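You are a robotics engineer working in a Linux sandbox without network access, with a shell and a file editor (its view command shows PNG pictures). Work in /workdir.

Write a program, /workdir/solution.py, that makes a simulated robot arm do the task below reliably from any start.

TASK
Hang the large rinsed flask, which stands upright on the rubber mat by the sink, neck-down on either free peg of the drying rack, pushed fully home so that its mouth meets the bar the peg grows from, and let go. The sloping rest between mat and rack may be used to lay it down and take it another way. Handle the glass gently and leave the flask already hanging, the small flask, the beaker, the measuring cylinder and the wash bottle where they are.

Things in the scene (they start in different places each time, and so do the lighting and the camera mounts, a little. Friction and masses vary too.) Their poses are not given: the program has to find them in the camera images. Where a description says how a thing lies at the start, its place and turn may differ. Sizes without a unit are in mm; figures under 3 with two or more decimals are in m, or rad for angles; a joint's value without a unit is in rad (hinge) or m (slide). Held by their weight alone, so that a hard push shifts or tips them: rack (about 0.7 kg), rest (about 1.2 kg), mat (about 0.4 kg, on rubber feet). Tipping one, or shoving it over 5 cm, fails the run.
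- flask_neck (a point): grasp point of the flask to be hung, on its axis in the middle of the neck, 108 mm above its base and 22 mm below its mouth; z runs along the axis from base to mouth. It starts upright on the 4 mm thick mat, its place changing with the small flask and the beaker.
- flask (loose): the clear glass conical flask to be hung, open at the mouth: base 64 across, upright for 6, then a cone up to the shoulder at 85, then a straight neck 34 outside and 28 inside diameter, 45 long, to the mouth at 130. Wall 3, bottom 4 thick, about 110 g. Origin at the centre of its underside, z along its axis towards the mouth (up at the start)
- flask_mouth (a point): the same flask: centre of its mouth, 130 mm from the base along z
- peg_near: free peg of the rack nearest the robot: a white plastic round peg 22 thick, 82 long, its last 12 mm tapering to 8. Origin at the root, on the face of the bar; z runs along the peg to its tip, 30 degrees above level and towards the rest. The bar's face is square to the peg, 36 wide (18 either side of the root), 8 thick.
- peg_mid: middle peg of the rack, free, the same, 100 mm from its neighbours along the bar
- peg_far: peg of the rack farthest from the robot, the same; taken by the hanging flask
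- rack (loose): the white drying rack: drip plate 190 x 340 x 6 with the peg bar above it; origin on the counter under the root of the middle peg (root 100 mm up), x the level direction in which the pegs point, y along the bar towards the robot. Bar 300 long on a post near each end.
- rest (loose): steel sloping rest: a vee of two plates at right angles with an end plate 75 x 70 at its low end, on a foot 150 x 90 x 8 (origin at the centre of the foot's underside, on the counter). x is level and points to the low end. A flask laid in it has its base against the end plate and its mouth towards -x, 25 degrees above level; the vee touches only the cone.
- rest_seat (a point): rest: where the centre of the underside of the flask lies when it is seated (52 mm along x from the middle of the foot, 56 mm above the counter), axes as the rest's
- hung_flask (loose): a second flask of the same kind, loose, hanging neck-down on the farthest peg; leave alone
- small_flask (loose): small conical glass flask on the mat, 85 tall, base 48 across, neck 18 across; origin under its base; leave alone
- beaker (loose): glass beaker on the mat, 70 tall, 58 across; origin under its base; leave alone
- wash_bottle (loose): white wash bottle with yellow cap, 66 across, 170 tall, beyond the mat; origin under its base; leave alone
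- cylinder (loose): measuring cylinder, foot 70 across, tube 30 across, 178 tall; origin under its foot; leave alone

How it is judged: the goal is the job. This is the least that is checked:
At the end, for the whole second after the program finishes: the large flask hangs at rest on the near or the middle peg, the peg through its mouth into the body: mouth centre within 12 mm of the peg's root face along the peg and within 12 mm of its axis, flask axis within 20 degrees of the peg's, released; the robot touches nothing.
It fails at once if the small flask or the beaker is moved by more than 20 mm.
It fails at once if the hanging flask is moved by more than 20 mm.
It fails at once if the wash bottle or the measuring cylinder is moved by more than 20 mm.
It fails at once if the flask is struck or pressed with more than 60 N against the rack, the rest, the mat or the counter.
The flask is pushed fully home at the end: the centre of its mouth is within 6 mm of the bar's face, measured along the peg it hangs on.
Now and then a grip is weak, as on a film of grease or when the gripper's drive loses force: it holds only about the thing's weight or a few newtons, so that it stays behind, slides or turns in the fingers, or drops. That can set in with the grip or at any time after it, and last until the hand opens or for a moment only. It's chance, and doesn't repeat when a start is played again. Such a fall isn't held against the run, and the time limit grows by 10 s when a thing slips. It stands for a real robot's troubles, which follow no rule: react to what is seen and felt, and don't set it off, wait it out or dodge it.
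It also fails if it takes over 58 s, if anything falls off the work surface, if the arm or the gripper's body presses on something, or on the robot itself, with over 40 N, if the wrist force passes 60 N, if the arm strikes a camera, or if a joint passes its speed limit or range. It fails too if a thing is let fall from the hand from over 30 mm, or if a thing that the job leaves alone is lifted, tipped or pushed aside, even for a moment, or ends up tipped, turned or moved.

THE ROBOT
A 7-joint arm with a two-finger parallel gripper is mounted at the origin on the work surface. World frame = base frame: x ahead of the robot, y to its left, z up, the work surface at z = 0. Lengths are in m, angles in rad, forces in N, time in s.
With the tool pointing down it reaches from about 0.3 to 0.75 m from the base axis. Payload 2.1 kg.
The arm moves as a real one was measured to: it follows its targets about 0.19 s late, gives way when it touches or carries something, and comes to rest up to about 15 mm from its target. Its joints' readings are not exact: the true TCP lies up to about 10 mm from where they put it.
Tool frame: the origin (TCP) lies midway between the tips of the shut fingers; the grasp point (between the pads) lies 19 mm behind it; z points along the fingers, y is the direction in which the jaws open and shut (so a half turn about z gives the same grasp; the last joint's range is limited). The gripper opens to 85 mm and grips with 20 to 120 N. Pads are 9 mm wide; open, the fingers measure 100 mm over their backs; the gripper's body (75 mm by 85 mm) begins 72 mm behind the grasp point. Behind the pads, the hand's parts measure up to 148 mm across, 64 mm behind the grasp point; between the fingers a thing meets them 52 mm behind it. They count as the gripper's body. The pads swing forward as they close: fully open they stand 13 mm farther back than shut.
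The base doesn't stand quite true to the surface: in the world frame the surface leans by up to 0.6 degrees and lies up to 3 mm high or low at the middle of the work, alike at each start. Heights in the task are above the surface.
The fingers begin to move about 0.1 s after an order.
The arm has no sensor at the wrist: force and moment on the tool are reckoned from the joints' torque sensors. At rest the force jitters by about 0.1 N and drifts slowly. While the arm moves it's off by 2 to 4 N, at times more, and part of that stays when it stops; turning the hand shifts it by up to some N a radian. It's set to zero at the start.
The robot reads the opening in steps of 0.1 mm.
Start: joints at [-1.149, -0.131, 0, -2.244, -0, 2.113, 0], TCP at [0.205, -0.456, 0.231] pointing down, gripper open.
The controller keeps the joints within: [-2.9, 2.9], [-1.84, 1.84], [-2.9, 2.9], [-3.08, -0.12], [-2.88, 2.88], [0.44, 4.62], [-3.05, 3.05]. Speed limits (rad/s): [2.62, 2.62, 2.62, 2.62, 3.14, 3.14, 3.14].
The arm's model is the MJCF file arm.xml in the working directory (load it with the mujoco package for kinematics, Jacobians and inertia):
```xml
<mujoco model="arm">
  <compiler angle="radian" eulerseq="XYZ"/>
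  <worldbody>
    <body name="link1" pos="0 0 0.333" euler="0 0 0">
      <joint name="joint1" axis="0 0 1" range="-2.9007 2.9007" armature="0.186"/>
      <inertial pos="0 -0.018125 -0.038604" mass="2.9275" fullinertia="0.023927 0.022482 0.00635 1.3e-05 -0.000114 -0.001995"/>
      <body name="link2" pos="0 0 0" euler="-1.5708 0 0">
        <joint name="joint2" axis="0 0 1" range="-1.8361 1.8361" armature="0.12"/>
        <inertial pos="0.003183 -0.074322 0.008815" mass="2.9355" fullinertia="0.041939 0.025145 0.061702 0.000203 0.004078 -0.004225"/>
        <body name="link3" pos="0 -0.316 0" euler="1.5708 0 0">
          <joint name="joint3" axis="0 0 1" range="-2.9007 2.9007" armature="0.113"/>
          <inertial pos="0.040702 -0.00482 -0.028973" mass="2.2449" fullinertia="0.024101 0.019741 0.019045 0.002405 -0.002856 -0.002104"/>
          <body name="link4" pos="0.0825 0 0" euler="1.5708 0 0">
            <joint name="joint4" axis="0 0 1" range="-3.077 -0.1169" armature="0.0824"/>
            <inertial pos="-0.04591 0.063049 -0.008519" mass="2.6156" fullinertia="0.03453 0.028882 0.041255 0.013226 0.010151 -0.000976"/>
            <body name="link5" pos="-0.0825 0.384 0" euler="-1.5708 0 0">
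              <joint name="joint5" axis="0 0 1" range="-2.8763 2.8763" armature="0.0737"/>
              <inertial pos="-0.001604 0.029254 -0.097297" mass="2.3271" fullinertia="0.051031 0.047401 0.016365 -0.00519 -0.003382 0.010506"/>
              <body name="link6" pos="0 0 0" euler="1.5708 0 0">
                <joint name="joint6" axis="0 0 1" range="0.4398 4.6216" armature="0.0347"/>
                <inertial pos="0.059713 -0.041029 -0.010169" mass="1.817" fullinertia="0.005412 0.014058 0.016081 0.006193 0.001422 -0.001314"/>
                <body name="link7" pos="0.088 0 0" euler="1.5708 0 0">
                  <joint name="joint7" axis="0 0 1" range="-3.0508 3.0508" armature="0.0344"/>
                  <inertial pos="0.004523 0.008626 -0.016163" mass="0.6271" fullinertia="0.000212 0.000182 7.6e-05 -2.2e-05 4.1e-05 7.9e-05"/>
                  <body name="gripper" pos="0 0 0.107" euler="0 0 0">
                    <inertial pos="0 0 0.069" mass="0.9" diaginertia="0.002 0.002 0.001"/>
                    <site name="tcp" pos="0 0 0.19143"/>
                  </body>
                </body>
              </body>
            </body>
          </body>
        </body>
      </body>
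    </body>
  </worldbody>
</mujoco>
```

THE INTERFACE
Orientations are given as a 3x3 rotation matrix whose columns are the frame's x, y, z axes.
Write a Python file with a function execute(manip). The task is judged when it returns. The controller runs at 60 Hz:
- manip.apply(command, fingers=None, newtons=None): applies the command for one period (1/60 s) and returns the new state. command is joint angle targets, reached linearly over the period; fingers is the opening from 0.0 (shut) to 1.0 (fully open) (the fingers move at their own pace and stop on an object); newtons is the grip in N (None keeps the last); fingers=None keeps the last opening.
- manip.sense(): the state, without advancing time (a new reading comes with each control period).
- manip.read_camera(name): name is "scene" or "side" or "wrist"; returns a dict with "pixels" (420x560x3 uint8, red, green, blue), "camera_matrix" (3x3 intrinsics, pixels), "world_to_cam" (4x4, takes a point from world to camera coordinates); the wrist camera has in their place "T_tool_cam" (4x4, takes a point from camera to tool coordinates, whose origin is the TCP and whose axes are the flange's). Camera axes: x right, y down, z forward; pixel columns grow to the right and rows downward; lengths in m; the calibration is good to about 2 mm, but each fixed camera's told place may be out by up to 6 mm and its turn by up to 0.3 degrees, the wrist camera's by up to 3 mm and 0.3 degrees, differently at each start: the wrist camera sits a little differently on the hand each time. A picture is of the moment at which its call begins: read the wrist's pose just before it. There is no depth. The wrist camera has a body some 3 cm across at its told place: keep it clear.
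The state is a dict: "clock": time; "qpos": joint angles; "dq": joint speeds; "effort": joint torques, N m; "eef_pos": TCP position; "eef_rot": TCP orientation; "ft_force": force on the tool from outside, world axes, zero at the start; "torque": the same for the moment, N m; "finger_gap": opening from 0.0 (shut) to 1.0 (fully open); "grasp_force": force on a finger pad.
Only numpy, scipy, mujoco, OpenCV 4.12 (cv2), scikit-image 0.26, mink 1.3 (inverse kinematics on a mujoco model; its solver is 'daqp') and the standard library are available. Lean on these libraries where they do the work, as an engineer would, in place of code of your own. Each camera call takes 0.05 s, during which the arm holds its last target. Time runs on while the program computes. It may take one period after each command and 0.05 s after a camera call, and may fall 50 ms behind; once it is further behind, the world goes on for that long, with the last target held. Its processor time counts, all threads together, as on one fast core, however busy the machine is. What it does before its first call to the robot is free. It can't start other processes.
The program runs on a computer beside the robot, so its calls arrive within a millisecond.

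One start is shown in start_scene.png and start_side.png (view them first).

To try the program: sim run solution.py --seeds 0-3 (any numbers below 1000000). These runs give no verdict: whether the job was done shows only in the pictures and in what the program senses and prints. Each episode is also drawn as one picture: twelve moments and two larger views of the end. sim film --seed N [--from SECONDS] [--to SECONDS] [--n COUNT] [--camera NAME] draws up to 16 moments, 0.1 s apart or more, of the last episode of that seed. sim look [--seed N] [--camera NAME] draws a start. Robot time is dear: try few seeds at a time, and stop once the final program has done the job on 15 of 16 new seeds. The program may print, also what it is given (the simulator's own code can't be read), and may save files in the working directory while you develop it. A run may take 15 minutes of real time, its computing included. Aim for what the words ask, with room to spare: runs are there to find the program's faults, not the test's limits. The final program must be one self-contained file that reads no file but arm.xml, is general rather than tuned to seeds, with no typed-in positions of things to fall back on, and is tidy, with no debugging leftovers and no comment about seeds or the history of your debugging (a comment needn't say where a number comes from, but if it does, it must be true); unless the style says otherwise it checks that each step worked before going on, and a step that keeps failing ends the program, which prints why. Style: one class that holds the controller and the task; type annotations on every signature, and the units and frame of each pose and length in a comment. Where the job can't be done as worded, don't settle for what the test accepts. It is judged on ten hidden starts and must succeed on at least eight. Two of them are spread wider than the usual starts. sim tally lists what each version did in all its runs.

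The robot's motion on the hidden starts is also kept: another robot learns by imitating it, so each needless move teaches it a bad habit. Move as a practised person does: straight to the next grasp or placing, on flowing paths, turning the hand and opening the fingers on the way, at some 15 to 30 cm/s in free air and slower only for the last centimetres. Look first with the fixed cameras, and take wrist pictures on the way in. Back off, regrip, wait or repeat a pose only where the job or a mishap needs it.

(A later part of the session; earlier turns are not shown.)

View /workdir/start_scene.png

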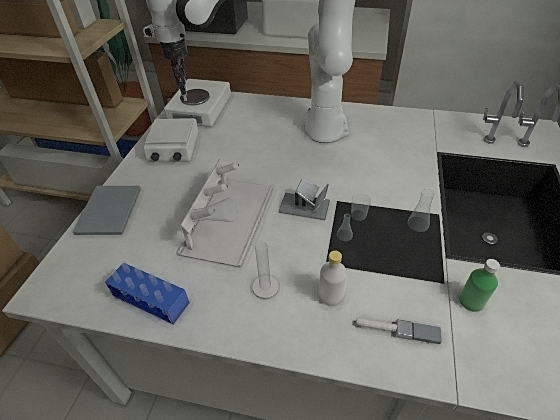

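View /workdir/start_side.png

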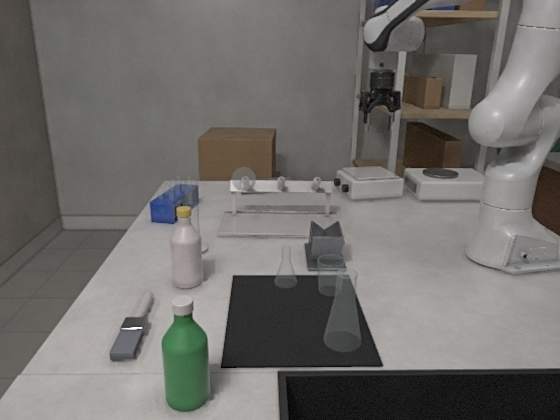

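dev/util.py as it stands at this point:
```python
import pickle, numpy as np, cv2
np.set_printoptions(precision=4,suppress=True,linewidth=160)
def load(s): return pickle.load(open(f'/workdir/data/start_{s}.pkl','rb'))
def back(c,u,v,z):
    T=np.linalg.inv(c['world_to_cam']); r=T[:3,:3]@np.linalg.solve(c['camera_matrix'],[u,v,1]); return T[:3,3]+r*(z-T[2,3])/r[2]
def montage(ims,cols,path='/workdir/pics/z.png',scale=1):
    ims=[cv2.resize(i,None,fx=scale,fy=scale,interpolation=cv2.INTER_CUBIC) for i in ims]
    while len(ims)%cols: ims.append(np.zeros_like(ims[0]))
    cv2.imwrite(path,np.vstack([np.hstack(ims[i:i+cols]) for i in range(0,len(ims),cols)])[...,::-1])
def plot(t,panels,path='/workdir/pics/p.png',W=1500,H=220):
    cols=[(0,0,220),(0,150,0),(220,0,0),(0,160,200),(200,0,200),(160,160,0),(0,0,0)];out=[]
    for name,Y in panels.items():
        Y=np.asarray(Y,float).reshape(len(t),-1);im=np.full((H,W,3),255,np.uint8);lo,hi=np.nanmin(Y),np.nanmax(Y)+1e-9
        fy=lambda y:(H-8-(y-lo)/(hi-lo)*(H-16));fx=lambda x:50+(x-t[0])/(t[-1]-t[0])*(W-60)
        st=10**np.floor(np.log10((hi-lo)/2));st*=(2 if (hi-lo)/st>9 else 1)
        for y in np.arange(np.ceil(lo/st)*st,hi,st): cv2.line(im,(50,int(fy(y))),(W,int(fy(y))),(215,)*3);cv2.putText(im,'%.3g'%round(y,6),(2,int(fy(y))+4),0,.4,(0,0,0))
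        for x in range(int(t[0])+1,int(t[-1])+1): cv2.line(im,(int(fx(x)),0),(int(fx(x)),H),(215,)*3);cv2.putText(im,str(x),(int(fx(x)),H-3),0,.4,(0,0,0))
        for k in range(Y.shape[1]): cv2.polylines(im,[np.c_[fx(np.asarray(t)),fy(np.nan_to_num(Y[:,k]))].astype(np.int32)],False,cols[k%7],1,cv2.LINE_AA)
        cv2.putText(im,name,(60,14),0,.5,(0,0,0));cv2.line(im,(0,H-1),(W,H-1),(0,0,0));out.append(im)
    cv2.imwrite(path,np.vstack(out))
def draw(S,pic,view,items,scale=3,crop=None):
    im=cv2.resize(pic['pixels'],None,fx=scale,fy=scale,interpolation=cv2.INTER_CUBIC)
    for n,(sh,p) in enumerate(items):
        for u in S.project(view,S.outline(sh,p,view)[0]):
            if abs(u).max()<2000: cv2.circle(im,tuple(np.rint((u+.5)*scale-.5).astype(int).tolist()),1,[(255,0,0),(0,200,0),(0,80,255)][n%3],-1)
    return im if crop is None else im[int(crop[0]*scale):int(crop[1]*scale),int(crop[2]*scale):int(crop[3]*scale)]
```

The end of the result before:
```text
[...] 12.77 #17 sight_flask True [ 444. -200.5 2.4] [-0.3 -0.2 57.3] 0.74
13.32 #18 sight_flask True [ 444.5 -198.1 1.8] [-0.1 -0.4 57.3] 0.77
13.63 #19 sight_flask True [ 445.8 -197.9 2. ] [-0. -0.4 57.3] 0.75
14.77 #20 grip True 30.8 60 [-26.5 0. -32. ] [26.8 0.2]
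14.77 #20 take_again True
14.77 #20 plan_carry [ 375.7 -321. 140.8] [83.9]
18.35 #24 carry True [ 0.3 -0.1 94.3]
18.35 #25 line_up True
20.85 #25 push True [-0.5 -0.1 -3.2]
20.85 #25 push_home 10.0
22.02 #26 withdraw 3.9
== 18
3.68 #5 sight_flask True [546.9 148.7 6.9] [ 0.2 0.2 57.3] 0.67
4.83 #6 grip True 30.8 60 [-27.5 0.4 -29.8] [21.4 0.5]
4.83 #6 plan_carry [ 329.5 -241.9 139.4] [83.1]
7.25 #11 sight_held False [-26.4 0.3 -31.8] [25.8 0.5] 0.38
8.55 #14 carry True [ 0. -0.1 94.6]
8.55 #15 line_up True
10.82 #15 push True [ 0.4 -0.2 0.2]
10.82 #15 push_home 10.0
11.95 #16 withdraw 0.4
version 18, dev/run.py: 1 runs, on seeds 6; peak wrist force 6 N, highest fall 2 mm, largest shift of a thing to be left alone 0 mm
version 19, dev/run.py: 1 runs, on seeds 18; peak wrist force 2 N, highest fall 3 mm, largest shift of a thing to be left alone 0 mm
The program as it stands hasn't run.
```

```bash
cd /workdir; sed -n '1,40p;/^MAT_SIZE/,/^def view_of/p;/- the robot$/,/kinematics and paths/p' solution.py; python - <<'E'
import ast,re
src=open('/workdir/solution.py').read();t=ast.parse(src)
for n in ast.walk(t):
    if isinstance(n,ast.FunctionDef):
        if n.returns is None or any(a.annotation is None and a.arg!='self' for a in n.args.args): print('unannotated',n.name)
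        if len(re.findall(r'\b'+n.name+r'\b',src))<2: print('unused',n.name)
for n in set(re.findall(r'\b[A-Z][A-Z_]+\b',src)):
    if len(re.findall(r'\b'+n+r'\b',src))<2: print('unused',n)
E
```

```text
"""Hang the large flask neck-down on a free peg of the drying rack.

The neck is taken with a slanted hand, so that half a roll of the wrist turns the
flask from upright to the slope of the peg: no regrip on the rest is needed.
Things are found by matching their known outlines to the edges in the pictures.

Units are m, rad, s and N, and px in pictures. A pose is a 4x4 matrix that takes
points from a thing's own frame to the world frame, unless another frame is named.
"""
from __future__ import annotations

from itertools import product
from types import SimpleNamespace
from typing import Any, Callable, Sequence

import cv2
import mink
import mujoco
import numpy as np
from scipy.interpolate import CubicSpline, PchipInterpolator
from scipy.ndimage import gaussian_filter1d
from scipy.spatial.distance import cdist
from scipy.spatial.transform import Rotation

cv2.setNumThreads(1)

Array = np.ndarray
Shape = tuple[Array, Array]  # samples of sharp edges and of round sides, see edge() and turned()
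View = SimpleNamespace       # one channel of a picture with its camera, see view_of()
Legs = Sequence[tuple[Array, float, float, float]]  # the stretches of a path, see FlaskHanger.route()

X, Y, Z = np.eye(3)


# ---------------------------------------------------------------- geometry

def unit(v: Array) -> Array:
    """Vectors along the last axis, scaled to length 1."""
    return v / (np.linalg.norm(v, axis=-1, keepdims=True) + 1e-12)

MAT_SIZE = 0.26, 0.32  # m along its x and y
MAT_TOP = 0.004        # m above the counter
FLASK_LENGTH = 0.130   # m from base to mouth
NECK_RADIUS = 0.017    # m
BASE_RADIUS = 0.032    # m
PEG_LENGTH = 0.082     # m
OPENING = 0.066        # m between the pads to pass round the neck
LYING_TILT = 0.12      # rad by which the axis of a lying flask falls towards its mouth
DROOP = 0.13           # rad by which the play in its neck lets a hanging flask sag
# Heights along the thing's own z axis, and radii (m).
FLASK_PROFILE = [(0, BASE_RADIUS), (0.006, BASE_RADIUS), (0.085, NECK_RADIUS), (FLASK_LENGTH, NECK_RADIUS)]
FLASK_RINGS = [(0, BASE_RADIUS), (FLASK_LENGTH, 0.0174)]  # the base and the lip
PEG_PROFILE = [(0, 0.011), (0.070, 0.011), (PEG_LENGTH, 0.004)]
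# Poses (m, rack's frame) of the near, middle and far peg: z along the peg, x down the bar's face.
PEGS = [pose_of((0, y, 0.100), np.radians(60) * Y) for y in (0.1, 0.0, -0.1)]
PLATE = pose_of((0.060, 0, 0.006))  # m, rack's frame: middle of the drip plate's top
PLATE_SIZE = 0.190, 0.340           # m

# Outlines to look for (m, each in its own frame).
FLASK = turned(FLASK_PROFILE, FLASK_RINGS, 0.007)
FLASK_CLOSE = turned(FLASK_PROFILE, [*FLASK_RINGS, (FLASK_LENGTH, 0.014)], 0.004)
SMALL_FLASK = turned([(0.004, 0.024), (0.055, 0.009), (0.085, 0.009)], [(0.002, 0.024), (0.085, 0.009)], 0.007)
BEAKER = turned([(0, 0.025), (0.070, 0.025)], [(0.002, 0.025), (0.070, 0.026)], 0.009)
BOTTLE = turned([(0, 0.033), (0.105, 0.033), (0.140, 0.013), (0.170, 0.015)], [(0.170, 0.015)], 0.010)
CYLINDER = turned([(0.008, 0.015), (0.178, 0.015)], [(0.004, 0.035)], 0.010)
MAT = panel(np.eye(4), *MAT_SIZE, 0.015)
REST = panel(pose_of(0.004 * Z), 0.150, 0.090, 0.014)
RACK = joined([panel(PLATE, *PLATE_SIZE, 0.025), panel(PEGS[1], 0.036, 0.300, 0.020),
               *(joined([turned(PEG_PROFILE, [], 0.014)], peg) for peg in PEGS)])
PEG = joined([turned([(0.022, 0.011), PEG_PROFILE[1]], [], 0.003), turned(PEG_PROFILE[1:], [], 0.0012)])
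PEG_AND_BAR = joined([PEG, edge((-0.018, -0.045, 0), (-0.018, 0.045, 0), -X, Z, 20)])
# In m, tool frame: the pads' faces when they stand OPENING apart.
PADS = joined([panel(frame(side * OPENING / 2 * Y - 0.028 * Z, -side * Y, Z), 0.038, 0.009, 0.003) for side in (-1, 1)])


def on_peg(peg: Array, standoff: float) -> Array:
    """Pose of a flask in line with the peg at `peg` (m, same frame), its mouth `standoff` (m) from the bar."""
    return peg @ frame((standoff + FLASK_LENGTH) * Z, -Z, X)


def hanging(peg: Array, standoff: float) -> Array:
    """Pose (m, world) of a flask that droops on the peg at `peg` (m, world), `standoff` (m) from the bar."""
    droop = pose_of(standoff * Z - 0.003 * X, DROOP * Y)
    return on_peg(frame(peg[:3, 3], peg[:3, 2], -Z) @ droop, 0.0)


def upright(flask: Array) -> bool:
    """Whether a flask at a pose (m, world) has its mouth up."""
    return bool(flask[2, 2] > 0.95)


def balls(xs: Sequence[float], ys: Sequence[float], zs: Sequence[float], radius: float) -> Array:
    """A block of balls as rows of x, y, z and radius (m, own frame), to reckon clearances with."""
    return np.array(list(product(xs, ys, zs, [radius])))


def column(top: float, low_radius: float, high_radius: float) -> Array:
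    """Balls (m, own frame) that fill an upright round thing."""
    heights = np.linspace(0.8 * low_radius, top - 0.7 * high_radius, 5)
    return np.column_stack([np.zeros((5, 2)), heights, np.linspace(low_radius, high_radius, 5)])


def placed_balls(pose: Array, body: Array) -> Array:
    """Balls (m) taken from the pose's own frame to its parent frame."""
    return np.column_stack([placed(pose, body[:, :3]), body[:, 3]])


def clearance(a: Array, b: Array) -> float:
    """The least gap (m) between two sets of balls in one frame."""
    return float((cdist(a[:, :3], b[:, :3]) - a[:, 3:] - b[:, 3]).min())


# Bodies to keep clear of (m, each in its own frame; the bar and the posts in the rack's).
FLASK_BODY = column(FLASK_LENGTH, 0.037, NECK_RADIUS)
SMALL_FLASK_BODY = column(0.085, 0.027, 0.011)
BEAKER_BODY = column(0.080, 0.033, 0.035)
BOTTLE_BODY = column(0.170, 0.045, 0.028)
CYLINDER_BODY = column(0.178, 0.036, 0.020)
BASE_BODY = column(0.4, 0.11, 0.11)  # the robot's own
REST_BODY = np.vstack([balls((-0.02, 0.015, 0.05), (-0.02, 0.02), [0.075], 0.028),
                       balls(np.linspace(-0.065, 0.065, 6), (-0.035, 0, 0.035), [0], 0.013)])
BAR_BODY = balls([-0.003], np.linspace(-0.14, 0.14, 15), [0.098], 0.019)
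PEG_BODY = balls([0], [0], (0.02, 0.04, 0.06), 0.012)
POSTS_BODY = balls([-0.01], (-0.14, 0.14), (0.02, 0.04, 0.06), 0.012)
# In m, tool frame: the gripper's body, its knuckles, the wrist camera and the arm's last link.
HAND_BODY = np.vstack([balls([0], [0], (-0.120, -0.150, -0.180), 0.045),
                       balls([0], (-0.055, -0.02, 0.02, 0.055), (-0.070, -0.095), 0.020),
                       balls([-0.0825], [-0.008], [-0.175], 0.025), balls([0], [0], (-0.24, -0.30), 0.065)])
OPEN_HAND_BODY = np.vstack([HAND_BODY, balls([0], (-0.038, 0.038), (-0.015, -0.030, -0.045), 0.009)])


# ---------------------------------------------------------------- vision

CELL = 0.004  # m, pitch of the grid on which the counter is searched
GRID_X = np.arange(0.10, 0.90, CELL)   # m, world: the counter ahead of the robot
GRID_Y = np.arange(-0.60, 0.60, CELL)  # m, world
WORKSPACE = abs(np.hypot(GRID_X[:, None], GRID_Y) - 0.56) < 0.34  # cells 0.22 to 0.90 m from the base
BINS = 8  # edge directions told apart in a search


def view_of(image: Array, eye: Array, projection: Array) -> View:
# ---------------------------------------------------------------- the robot

TICK = 1 / 60  # s
LAG = 0.085    # s from an order until the arm's springs pull towards it
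# The arm behaves as springs and dampers on the joints and at the flange, with dry friction in the joints.
JOINT_SPRING = np.diag([40.0, 30, 50, 25, 35, 25, 10])           # N m / rad
JOINT_DAMPER = np.diag([5.1, 7.3, 6.0, 5.7, 3.1, 2.1, 1.2])      # N m s / rad
FLANGE_SPRING = np.diag(np.repeat([400.0, 15], 3))               # N / m, N m / rad
FLANGE_DAMPER = np.diag(np.repeat([31.0, 1.75], 3))              # N s / m, N m s / rad
FRICTION = np.array([0.67, 0.95, 0.61, 0.83, 0.87, 0.59, 0.39])  # N m
BIAS = np.array([0.08, -1.12, 0.02, 0.58, 0.24, 0.03, -0.03])    # N m
JOINT_SPEED = np.array([1.2, 1.2, 1.2, 1.2, 1.5, 1.5, 1.9])      # rad/s, the most that a path asks for

FAST, NEAR = 0.28, 0.08              # m/s of the TCP: in free air, close to things
SLIDING, SLOW = 0.06, 0.015          # m/s of the TCP: down the peg, into contact
ACCELERATION = 0.6                   # m/s^2 along a path
STROKE = 0.085                       # m between the pads, fully open
GRIP = 60.0                          # N
GRIP_HEIGHT = 0.102                  # m from the flask's base to where the pads hold its neck
GRIP_DEPTH = 0.020                   # m from the TCP back to the neck's axis
MOST_SLANT = np.radians(37)          # of the fingers from square to the neck, if the hand is to pass the bar
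STANDOFF = PEG_LENGTH + 0.012        # m from the bar's face to the mouth when lined up with the peg
OVERRUN = 0.010                      # m that a move may go past the place where it should touch
SAFELY_ON = 0.035                    # m from the bar within which a flask stays on the peg when let go
HOVER = 0.025                        # m above the counter from which a flask is lowered by feel
HOME = 0.005                         # m from the bar's face to the mouth's centre, at most, when pushed home
MARGIN = 0.025                       # m of clearance that is room enough
STRAIGHTEST_ELBOW = -0.9             # rad, joint 4
# Joint angles (rad) that choose among the arm's many ways to reach a pose.
TAKE_POSTURE = np.array([-0.15, 0.3, 0.1, -2.3, 1.1, 1.95, 0.5])
HANG_POSTURE = np.array([-1.0, 0.55, 0.1, -1.8, 0.5, 1.65, -2.4])


def grasp(slant: float, depth: float) -> Array:
    """Pose of the flask (m, tool frame) held at `slant` (rad), `depth` (m) behind the TCP, mouth to the camera."""
    axis = -np.cos(slant) * X - np.sin(slant) * Z
    return frame(-depth * Z - GRIP_HEIGHT * axis, axis, Z)


def slant_of(held: Array) -> float:
    """The slant (rad) at which a flask with the pose `held` (m, tool frame) sits in the fingers."""
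    return float(np.arctan2(-held[2, 2], -held[0, 2]))


def mouth(flask: Array) -> Array:
    """Centre of the mouth (m) of a flask, in the frame that its pose is given in."""
    return placed(flask, FLASK_LENGTH * Z)


class FlaskHanger:
    """The arm's controller and the task."""

    def __init__(self, manip: Any) -> None:
        self.manip = manip
        self.model = mujoco.MjModel.from_xml_path("arm.xml")
        self.data = mujoco.MjData(self.model)
        self.configuration = mink.Configuration(self.model)
        self.tool_task = mink.FrameTask("tcp", "site", position_cost=1.0, orientation_cost=0.3, lm_damping=0.1)
        self.posture_task = mink.PostureTask(self.model, cost=0.003)
        self.limits = [mink.ConfigurationLimit(self.model, min_distance_from_limits=0.12)]
        self.state = manip.sense()
        self.trim = np.zeros(7)  # rad: integral of the joints' errors
        self.rest_here()
        self.flask = np.eye(4)   # pose of the flask where it was last seen or put (m, world)
        self.held = np.eye(4)    # pose of the flask in the hand (m, tool frame)
        self.mat = np.eye(4)     # pose of the mat (m, world)
        self.rack = np.eye(4)    # pose of the rack (m, world)
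        self.peg = np.eye(4)     # pose of the chosen peg (m, world)
        self.peg_views: list[View] = []
        self.clarity = 0.0       # how well the flask's outline matched when it was gripped
        self.feel = np.zeros(2)  # the pads' gap (m) and force (N) when last checked
        self.obstacles = np.zeros((0, 4))  # balls (m, world)
        self.first_tints: list[Array] = []  # what each fixed camera saw at the start
        self.wrist_shift = np.zeros(3)  # m, tool frame, added to the wrist camera's told place
        self.camera_shifts = {"scene": np.zeros(3), "side": np.zeros(3)}  # m, world, added to their told places

    # ------------------------------------------------------------ kinematics and paths
unused execute
unused __init__
unused WARP_INVERSE_MAP
unused INTER_LINEAR
unused INTER_NEAREST
```

```bash
cd /workdir; sim run solution.py --seeds 100-107 | sed 's/(forces.*limit)//' | grep -v "printed:\|drawn"; sim tally | tail -2; cat > dev/ends.py <<'E'
import sys,glob,cv2,os,numpy as np
ims=[]
for s in sys.argv[1:]:
    im=cv2.imread(max(glob.glob(f'/workdir/pics/film_*_{s}.png'),key=os.path.getmtime))[675:]
    o=np.vstack([cv2.resize(im[40:360,160:410],(480,614),interpolation=cv2.INTER_CUBIC),cv2.resize(im[120:440,700:1100],(480,384))]);cv2.putText(o,s,(5,22),0,.8,(255,0,255),2);ims.append(o)
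cv2.imwrite('/workdir/pics/z.png',np.vstack([np.hstack(ims[i:i+4]) for i in range(0,len(ims),4)]))
E
python dev/ends.py $(seq 100 107)
```

View /workdir/pics/z.png

```text
seed 100: ran (15.24 s, 0.42 s of it while the program computed)
  peaks : {'wrist_N': 2.45, 'joint_speed': 0.65}
    The flask hangs on the peg, against the bar.
seed 101: ran (13.48 s, 0.42 s of it while the program computed)
  peaks : {'wrist_N': 2.42, 'joint_speed': 0.63}
    The flask hangs on the peg, against the bar.
seed 102: ran (13.62 s, 0.41 s of it while the program computed)
  peaks : {'wrist_N': 2.23, 'joint_speed': 0.65}
    The flask hangs on the peg, against the bar.
seed 103: ran (14.74 s, 0.41 s of it while the program computed)
  peaks : {'wrist_N': 2.01, 'joint_speed': 0.61}
    The flask hangs on the peg, against the bar.
seed 104: ran (13.82 s, 0.43 s of it while the program computed)
  peaks : {'wrist_N': 2.31, 'joint_speed': 0.63}
    The flask hangs on the peg, against the bar.
seed 105: ran (13.32 s, 0.38 s of it while the program computed)
  peaks : {'wrist_N': 2.34, 'joint_speed': 0.64}
    The flask hangs on the peg, against the bar.
seed 106: ran (13.73 s, 0.43 s of it while the program computed)
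  peaks : {'wrist_N': 2.55, 'joint_speed': 0.64}
    The flask hangs on the peg, against the bar.
seed 107: ran (14.31 s, 0.36 s of it while the program computed)
  peaks : {'wrist_N': 2.08, 'joint_speed': 0.61}
    The flask hangs on the peg, against the bar.
8 run
version 19, dev/run.py: 1 runs, on seeds 18; peak wrist force 2 N, highest fall 3 mm, largest shift of a thing to be left alone 0 mm
version 20, solution.py as it stands: 8 runs, on seeds 100-107; peak wrist force 2 N, highest fall 4 mm, largest shift of a thing to be left alone 0 mm
```

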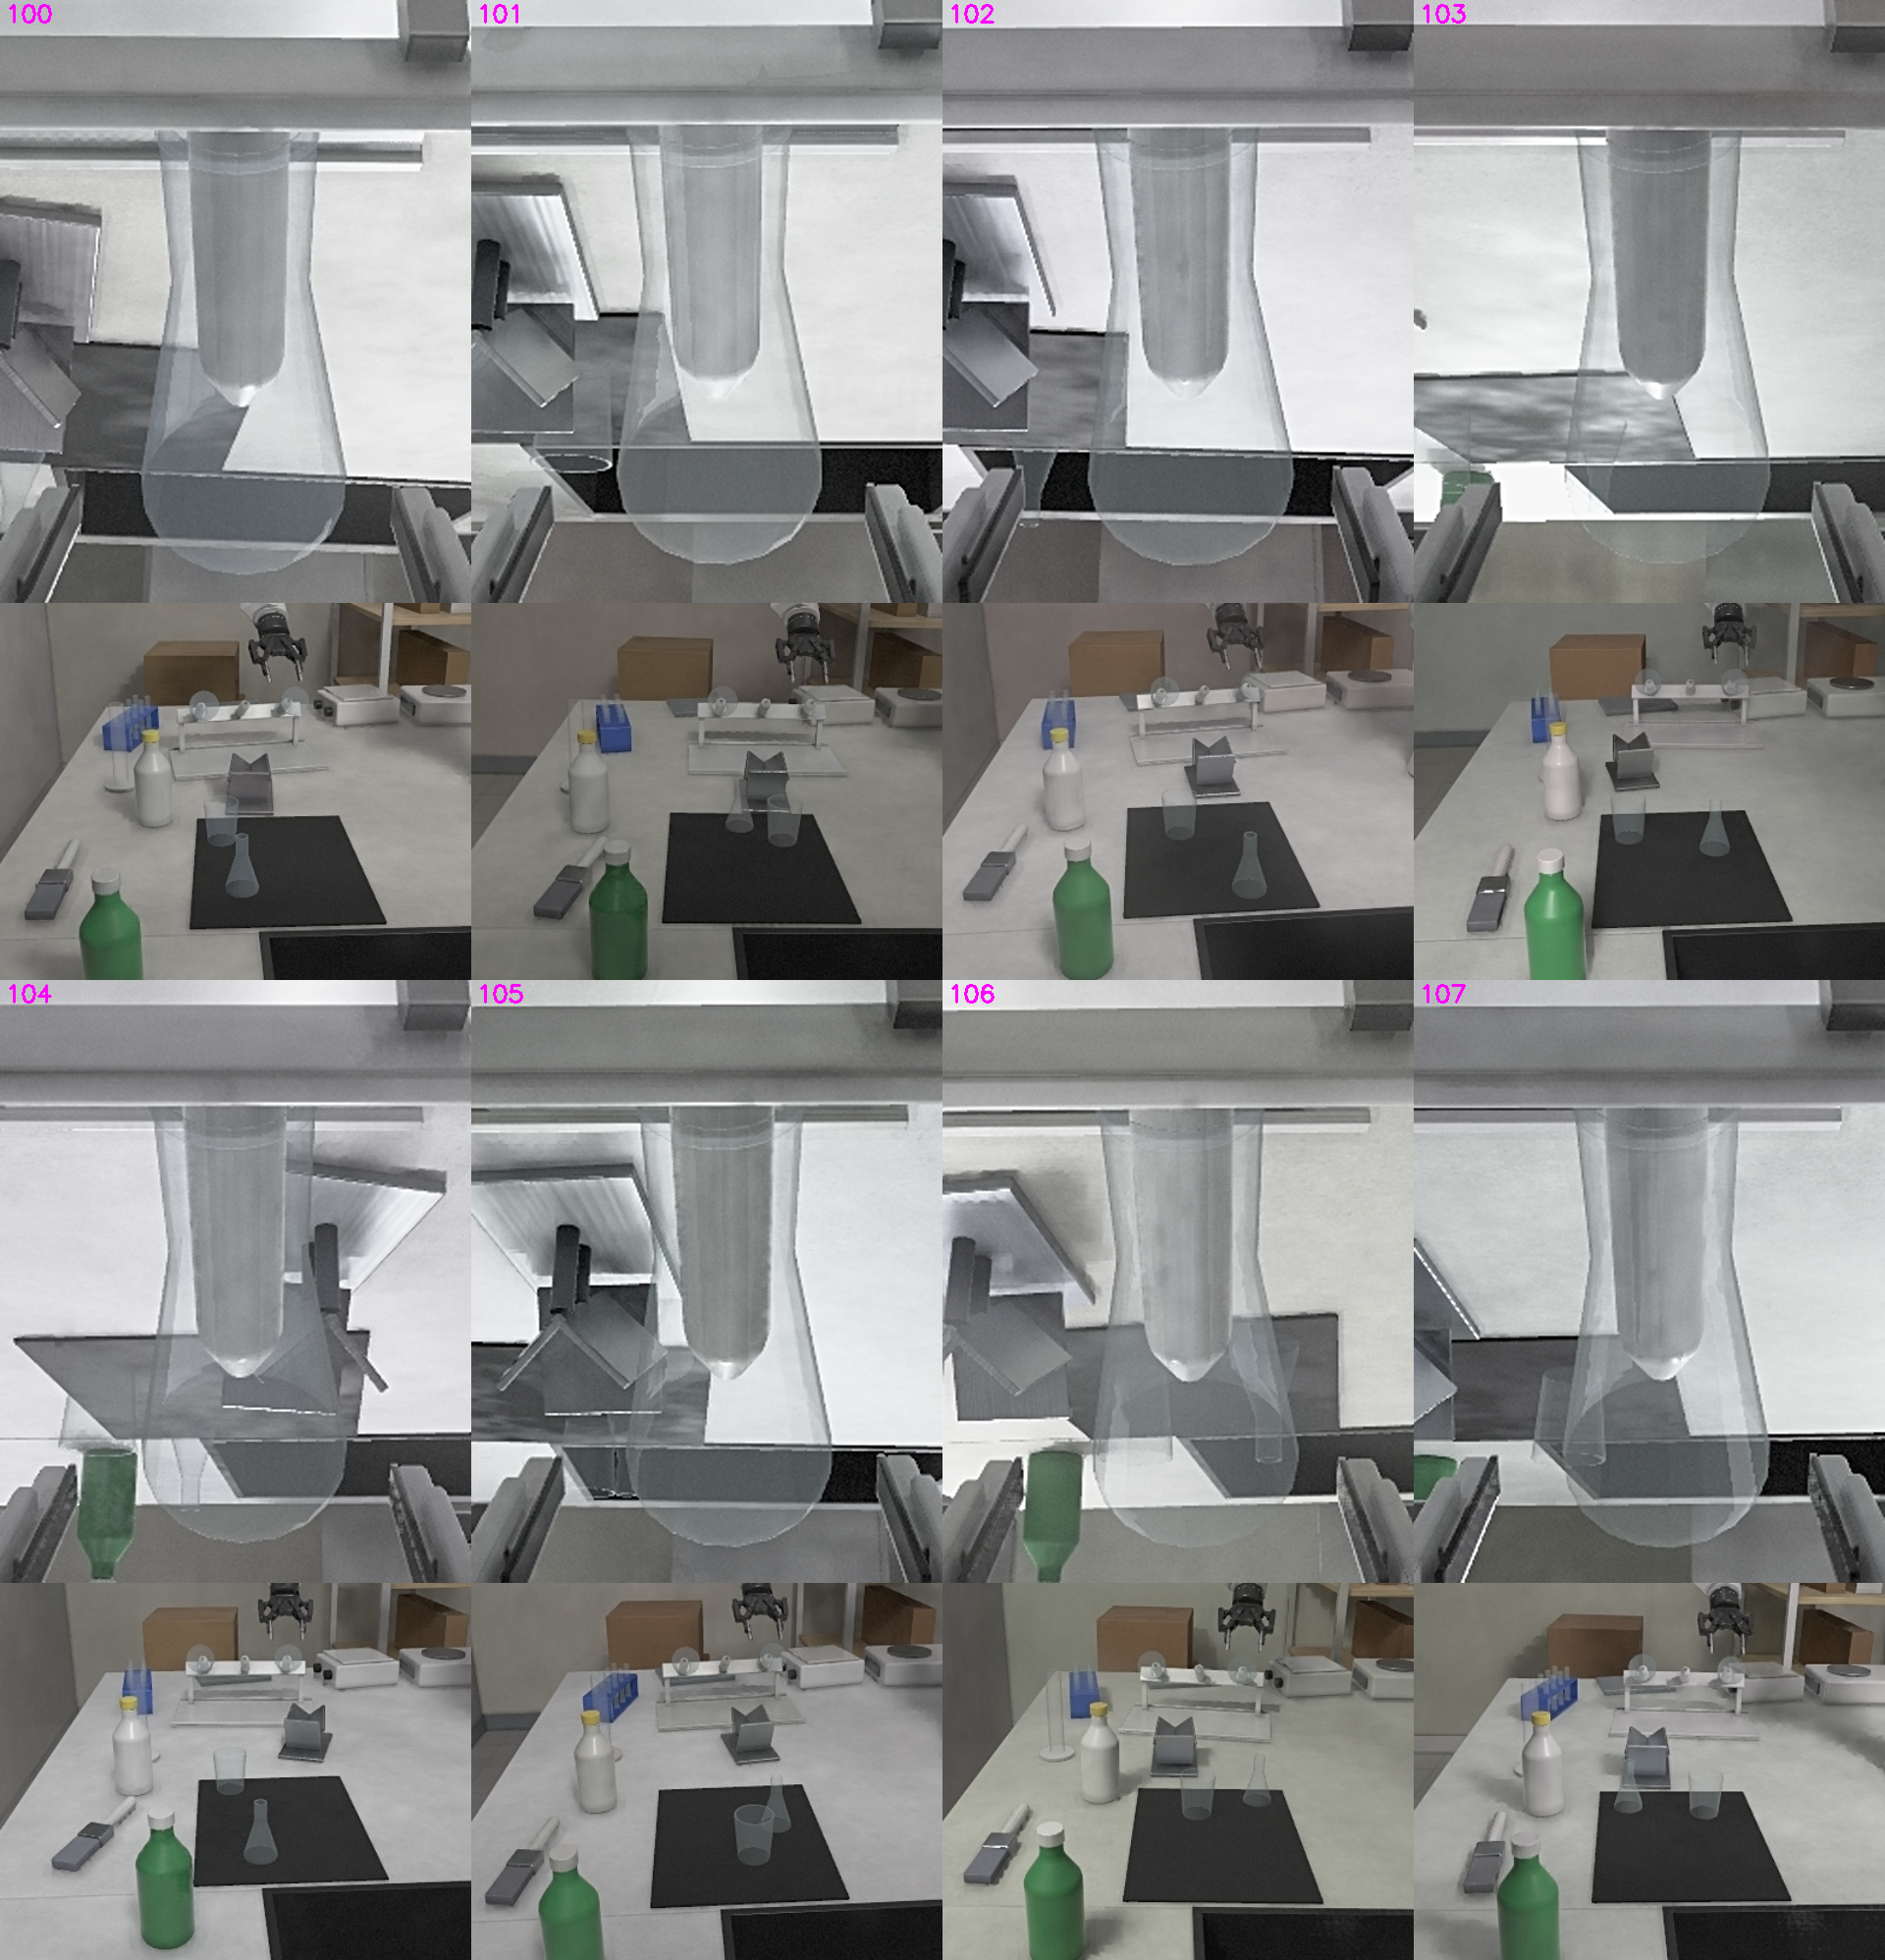

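```bash
cd /workdir; sim run solution.py --seeds 108-115 | sed 's/(forces.*limit)//' | grep -v "printed:\|drawn"; sim tally | tail -1; python dev/ends.py $(seq 108 115)
```

View /workdir/pics/z.png

```text
seed 108: ran (13.61 s, 0.33 s of it while the program computed)
  peaks : {'wrist_N': 2.72, 'joint_speed': 0.64}
    The flask hangs on the peg, against the bar.
seed 109: ran (14.55 s, 0.37 s of it while the program computed)
  peaks : {'wrist_N': 2.07, 'joint_speed': 0.61}
    The flask hangs on the peg, against the bar.
seed 110: ran (14.17 s, 0.36 s of it while the program computed)
  peaks : {'wrist_N': 2.36, 'joint_speed': 0.63}
    The flask hangs on the peg, against the bar.
seed 111: ran (15.88 s, 0.37 s of it while the program computed)
  peaks : {'wrist_N': 2.3, 'joint_speed': 0.63}
    The flask hangs on the peg, against the bar.
seed 112: ran (13.67 s, 0.45 s of it while the program computed)
  peaks : {'wrist_N': 2.36, 'joint_speed': 0.64}
    The flask hangs on the peg, against the bar.
seed 113: ran (15.63 s, 0.35 s of it while the program computed)
  peaks : {'wrist_N': 3.36, 'joint_speed': 0.64}
    The flask hangs on the peg, against the bar.
seed 114: ran (13.86 s, 0.33 s of it while the program computed)
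  peaks : {'wrist_N': 2.35, 'joint_speed': 0.63}
    The flask hangs on the peg, against the bar.
seed 115: ran (13.23 s, 0.33 s of it while the program computed)
  peaks : {'wrist_N': 2.2, 'joint_speed': 0.64}
    The flask hangs on the peg, against the bar.
8 run
version 20, solution.py as it stands: 16 runs, on seeds 100-115; peak wrist force 3 N, highest fall 4 mm, largest shift of a thing to be left alone 0 mm
```

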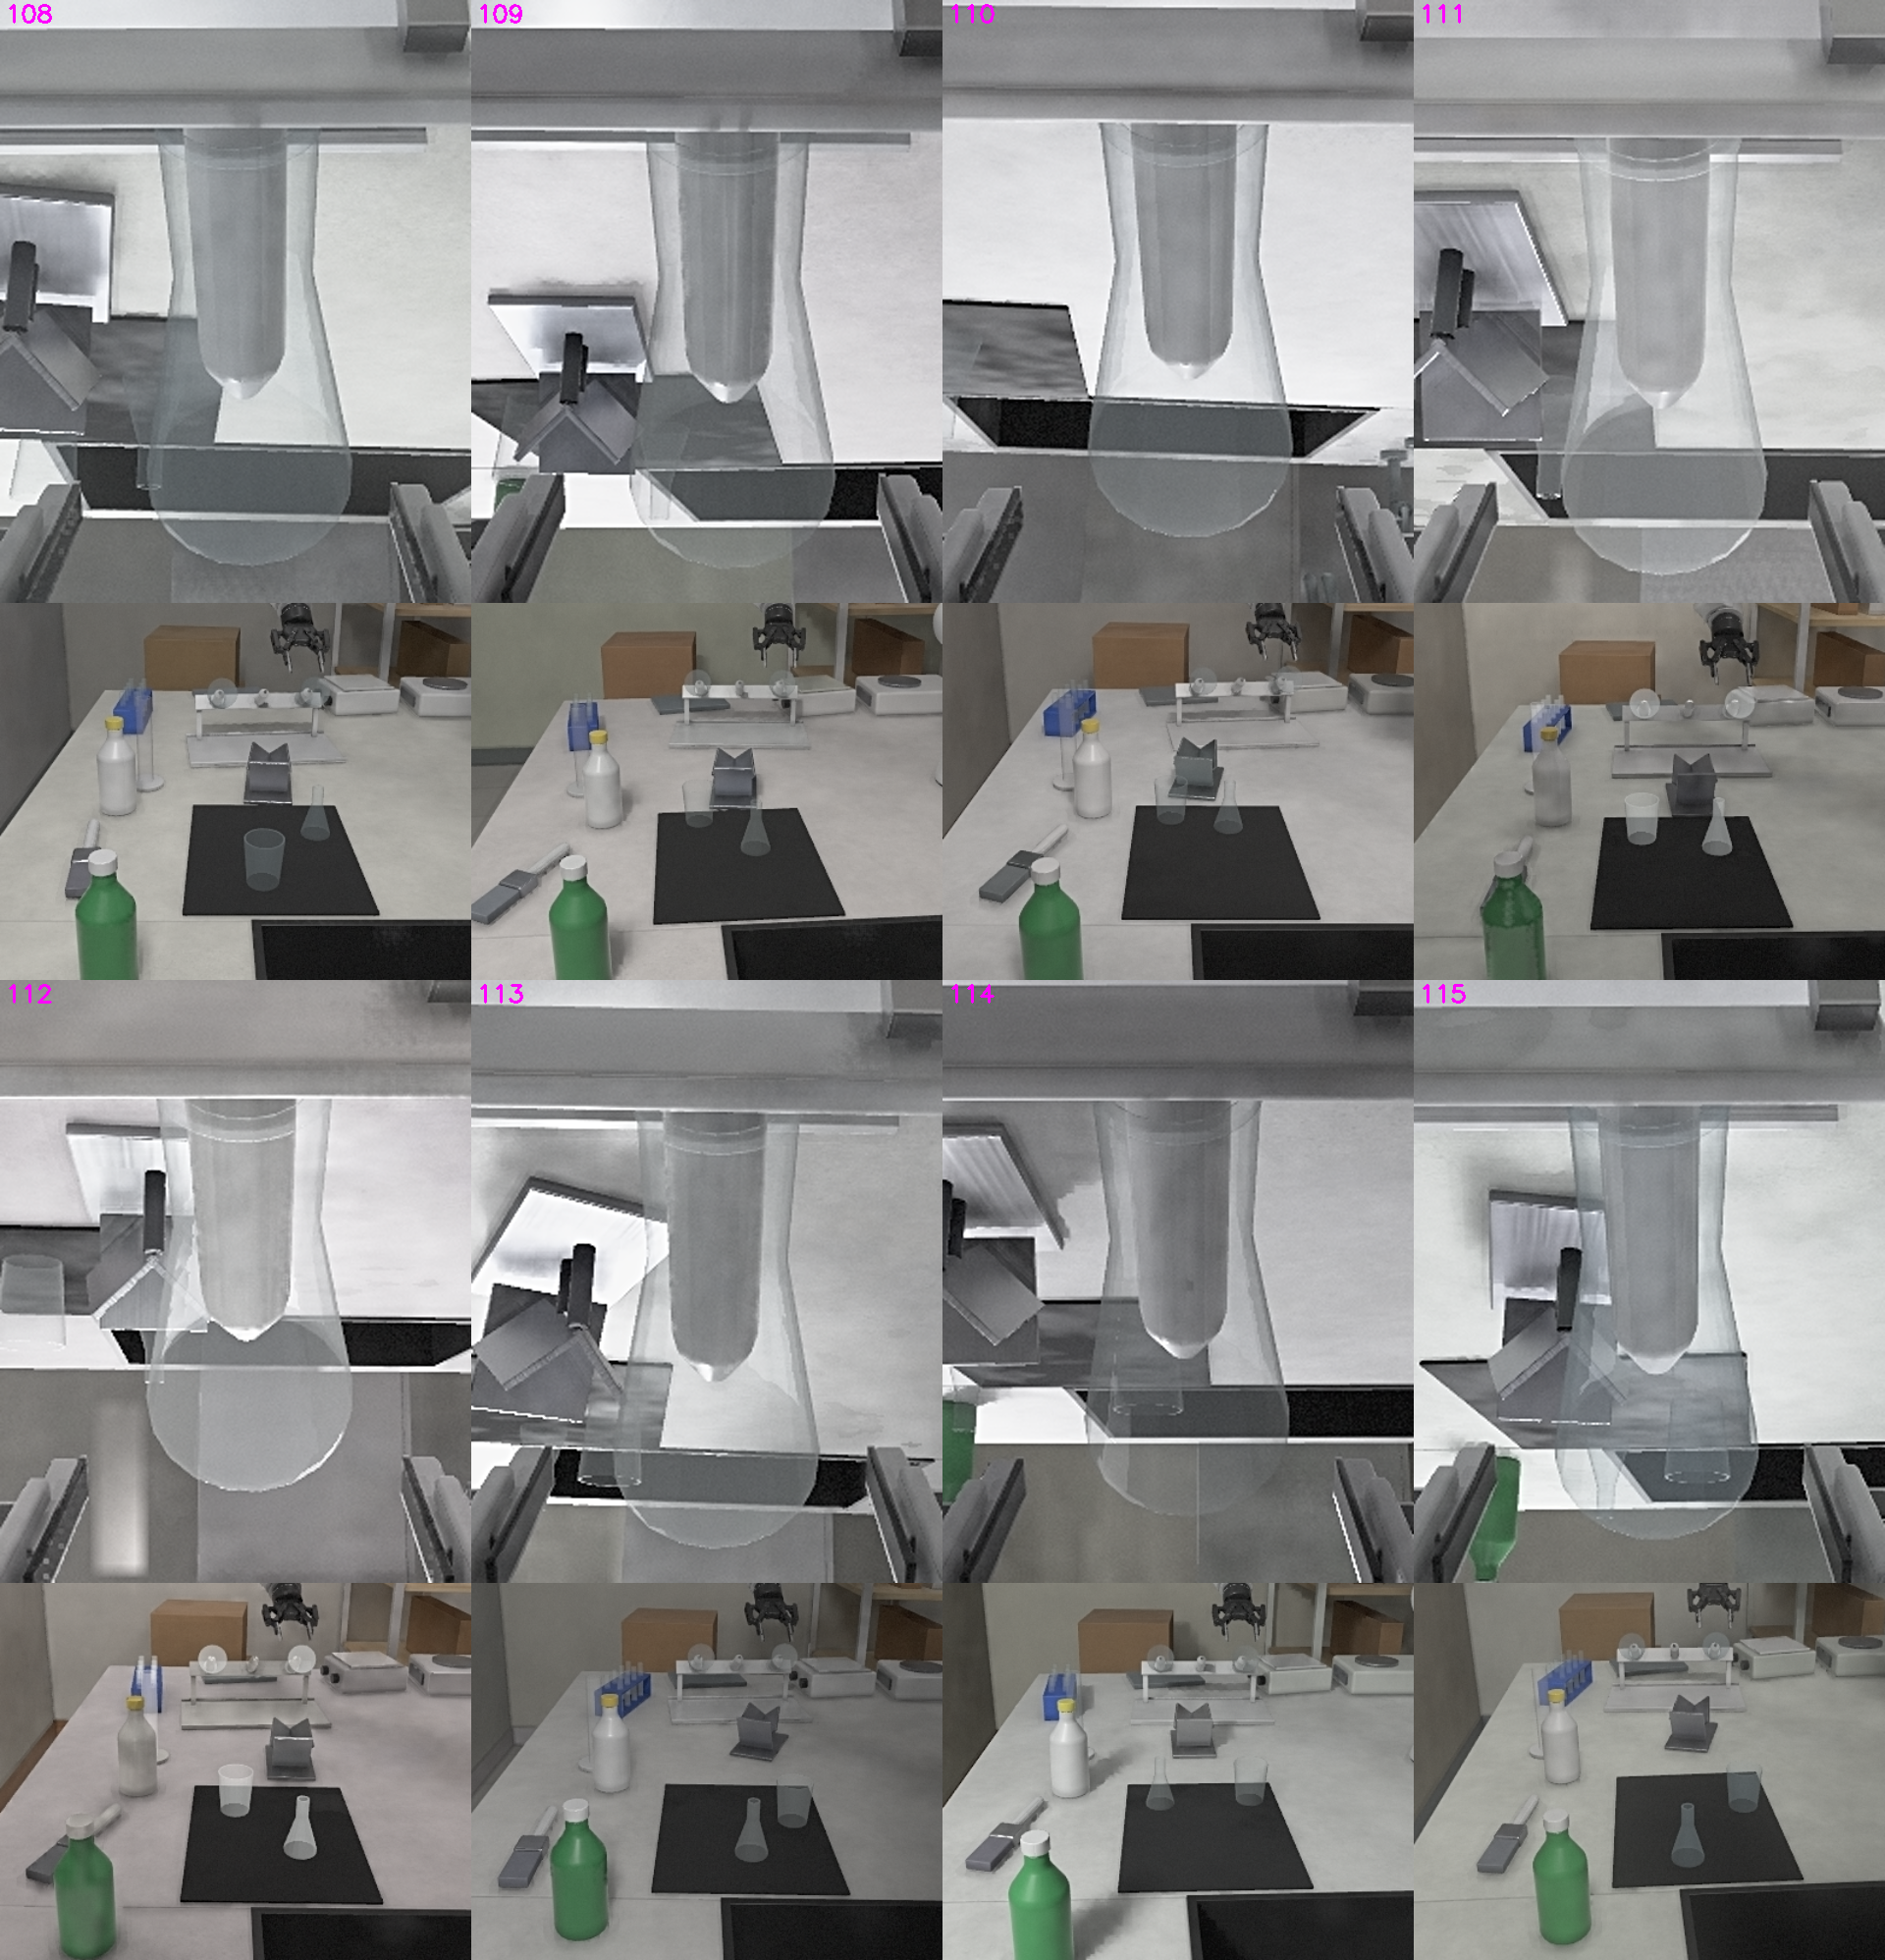

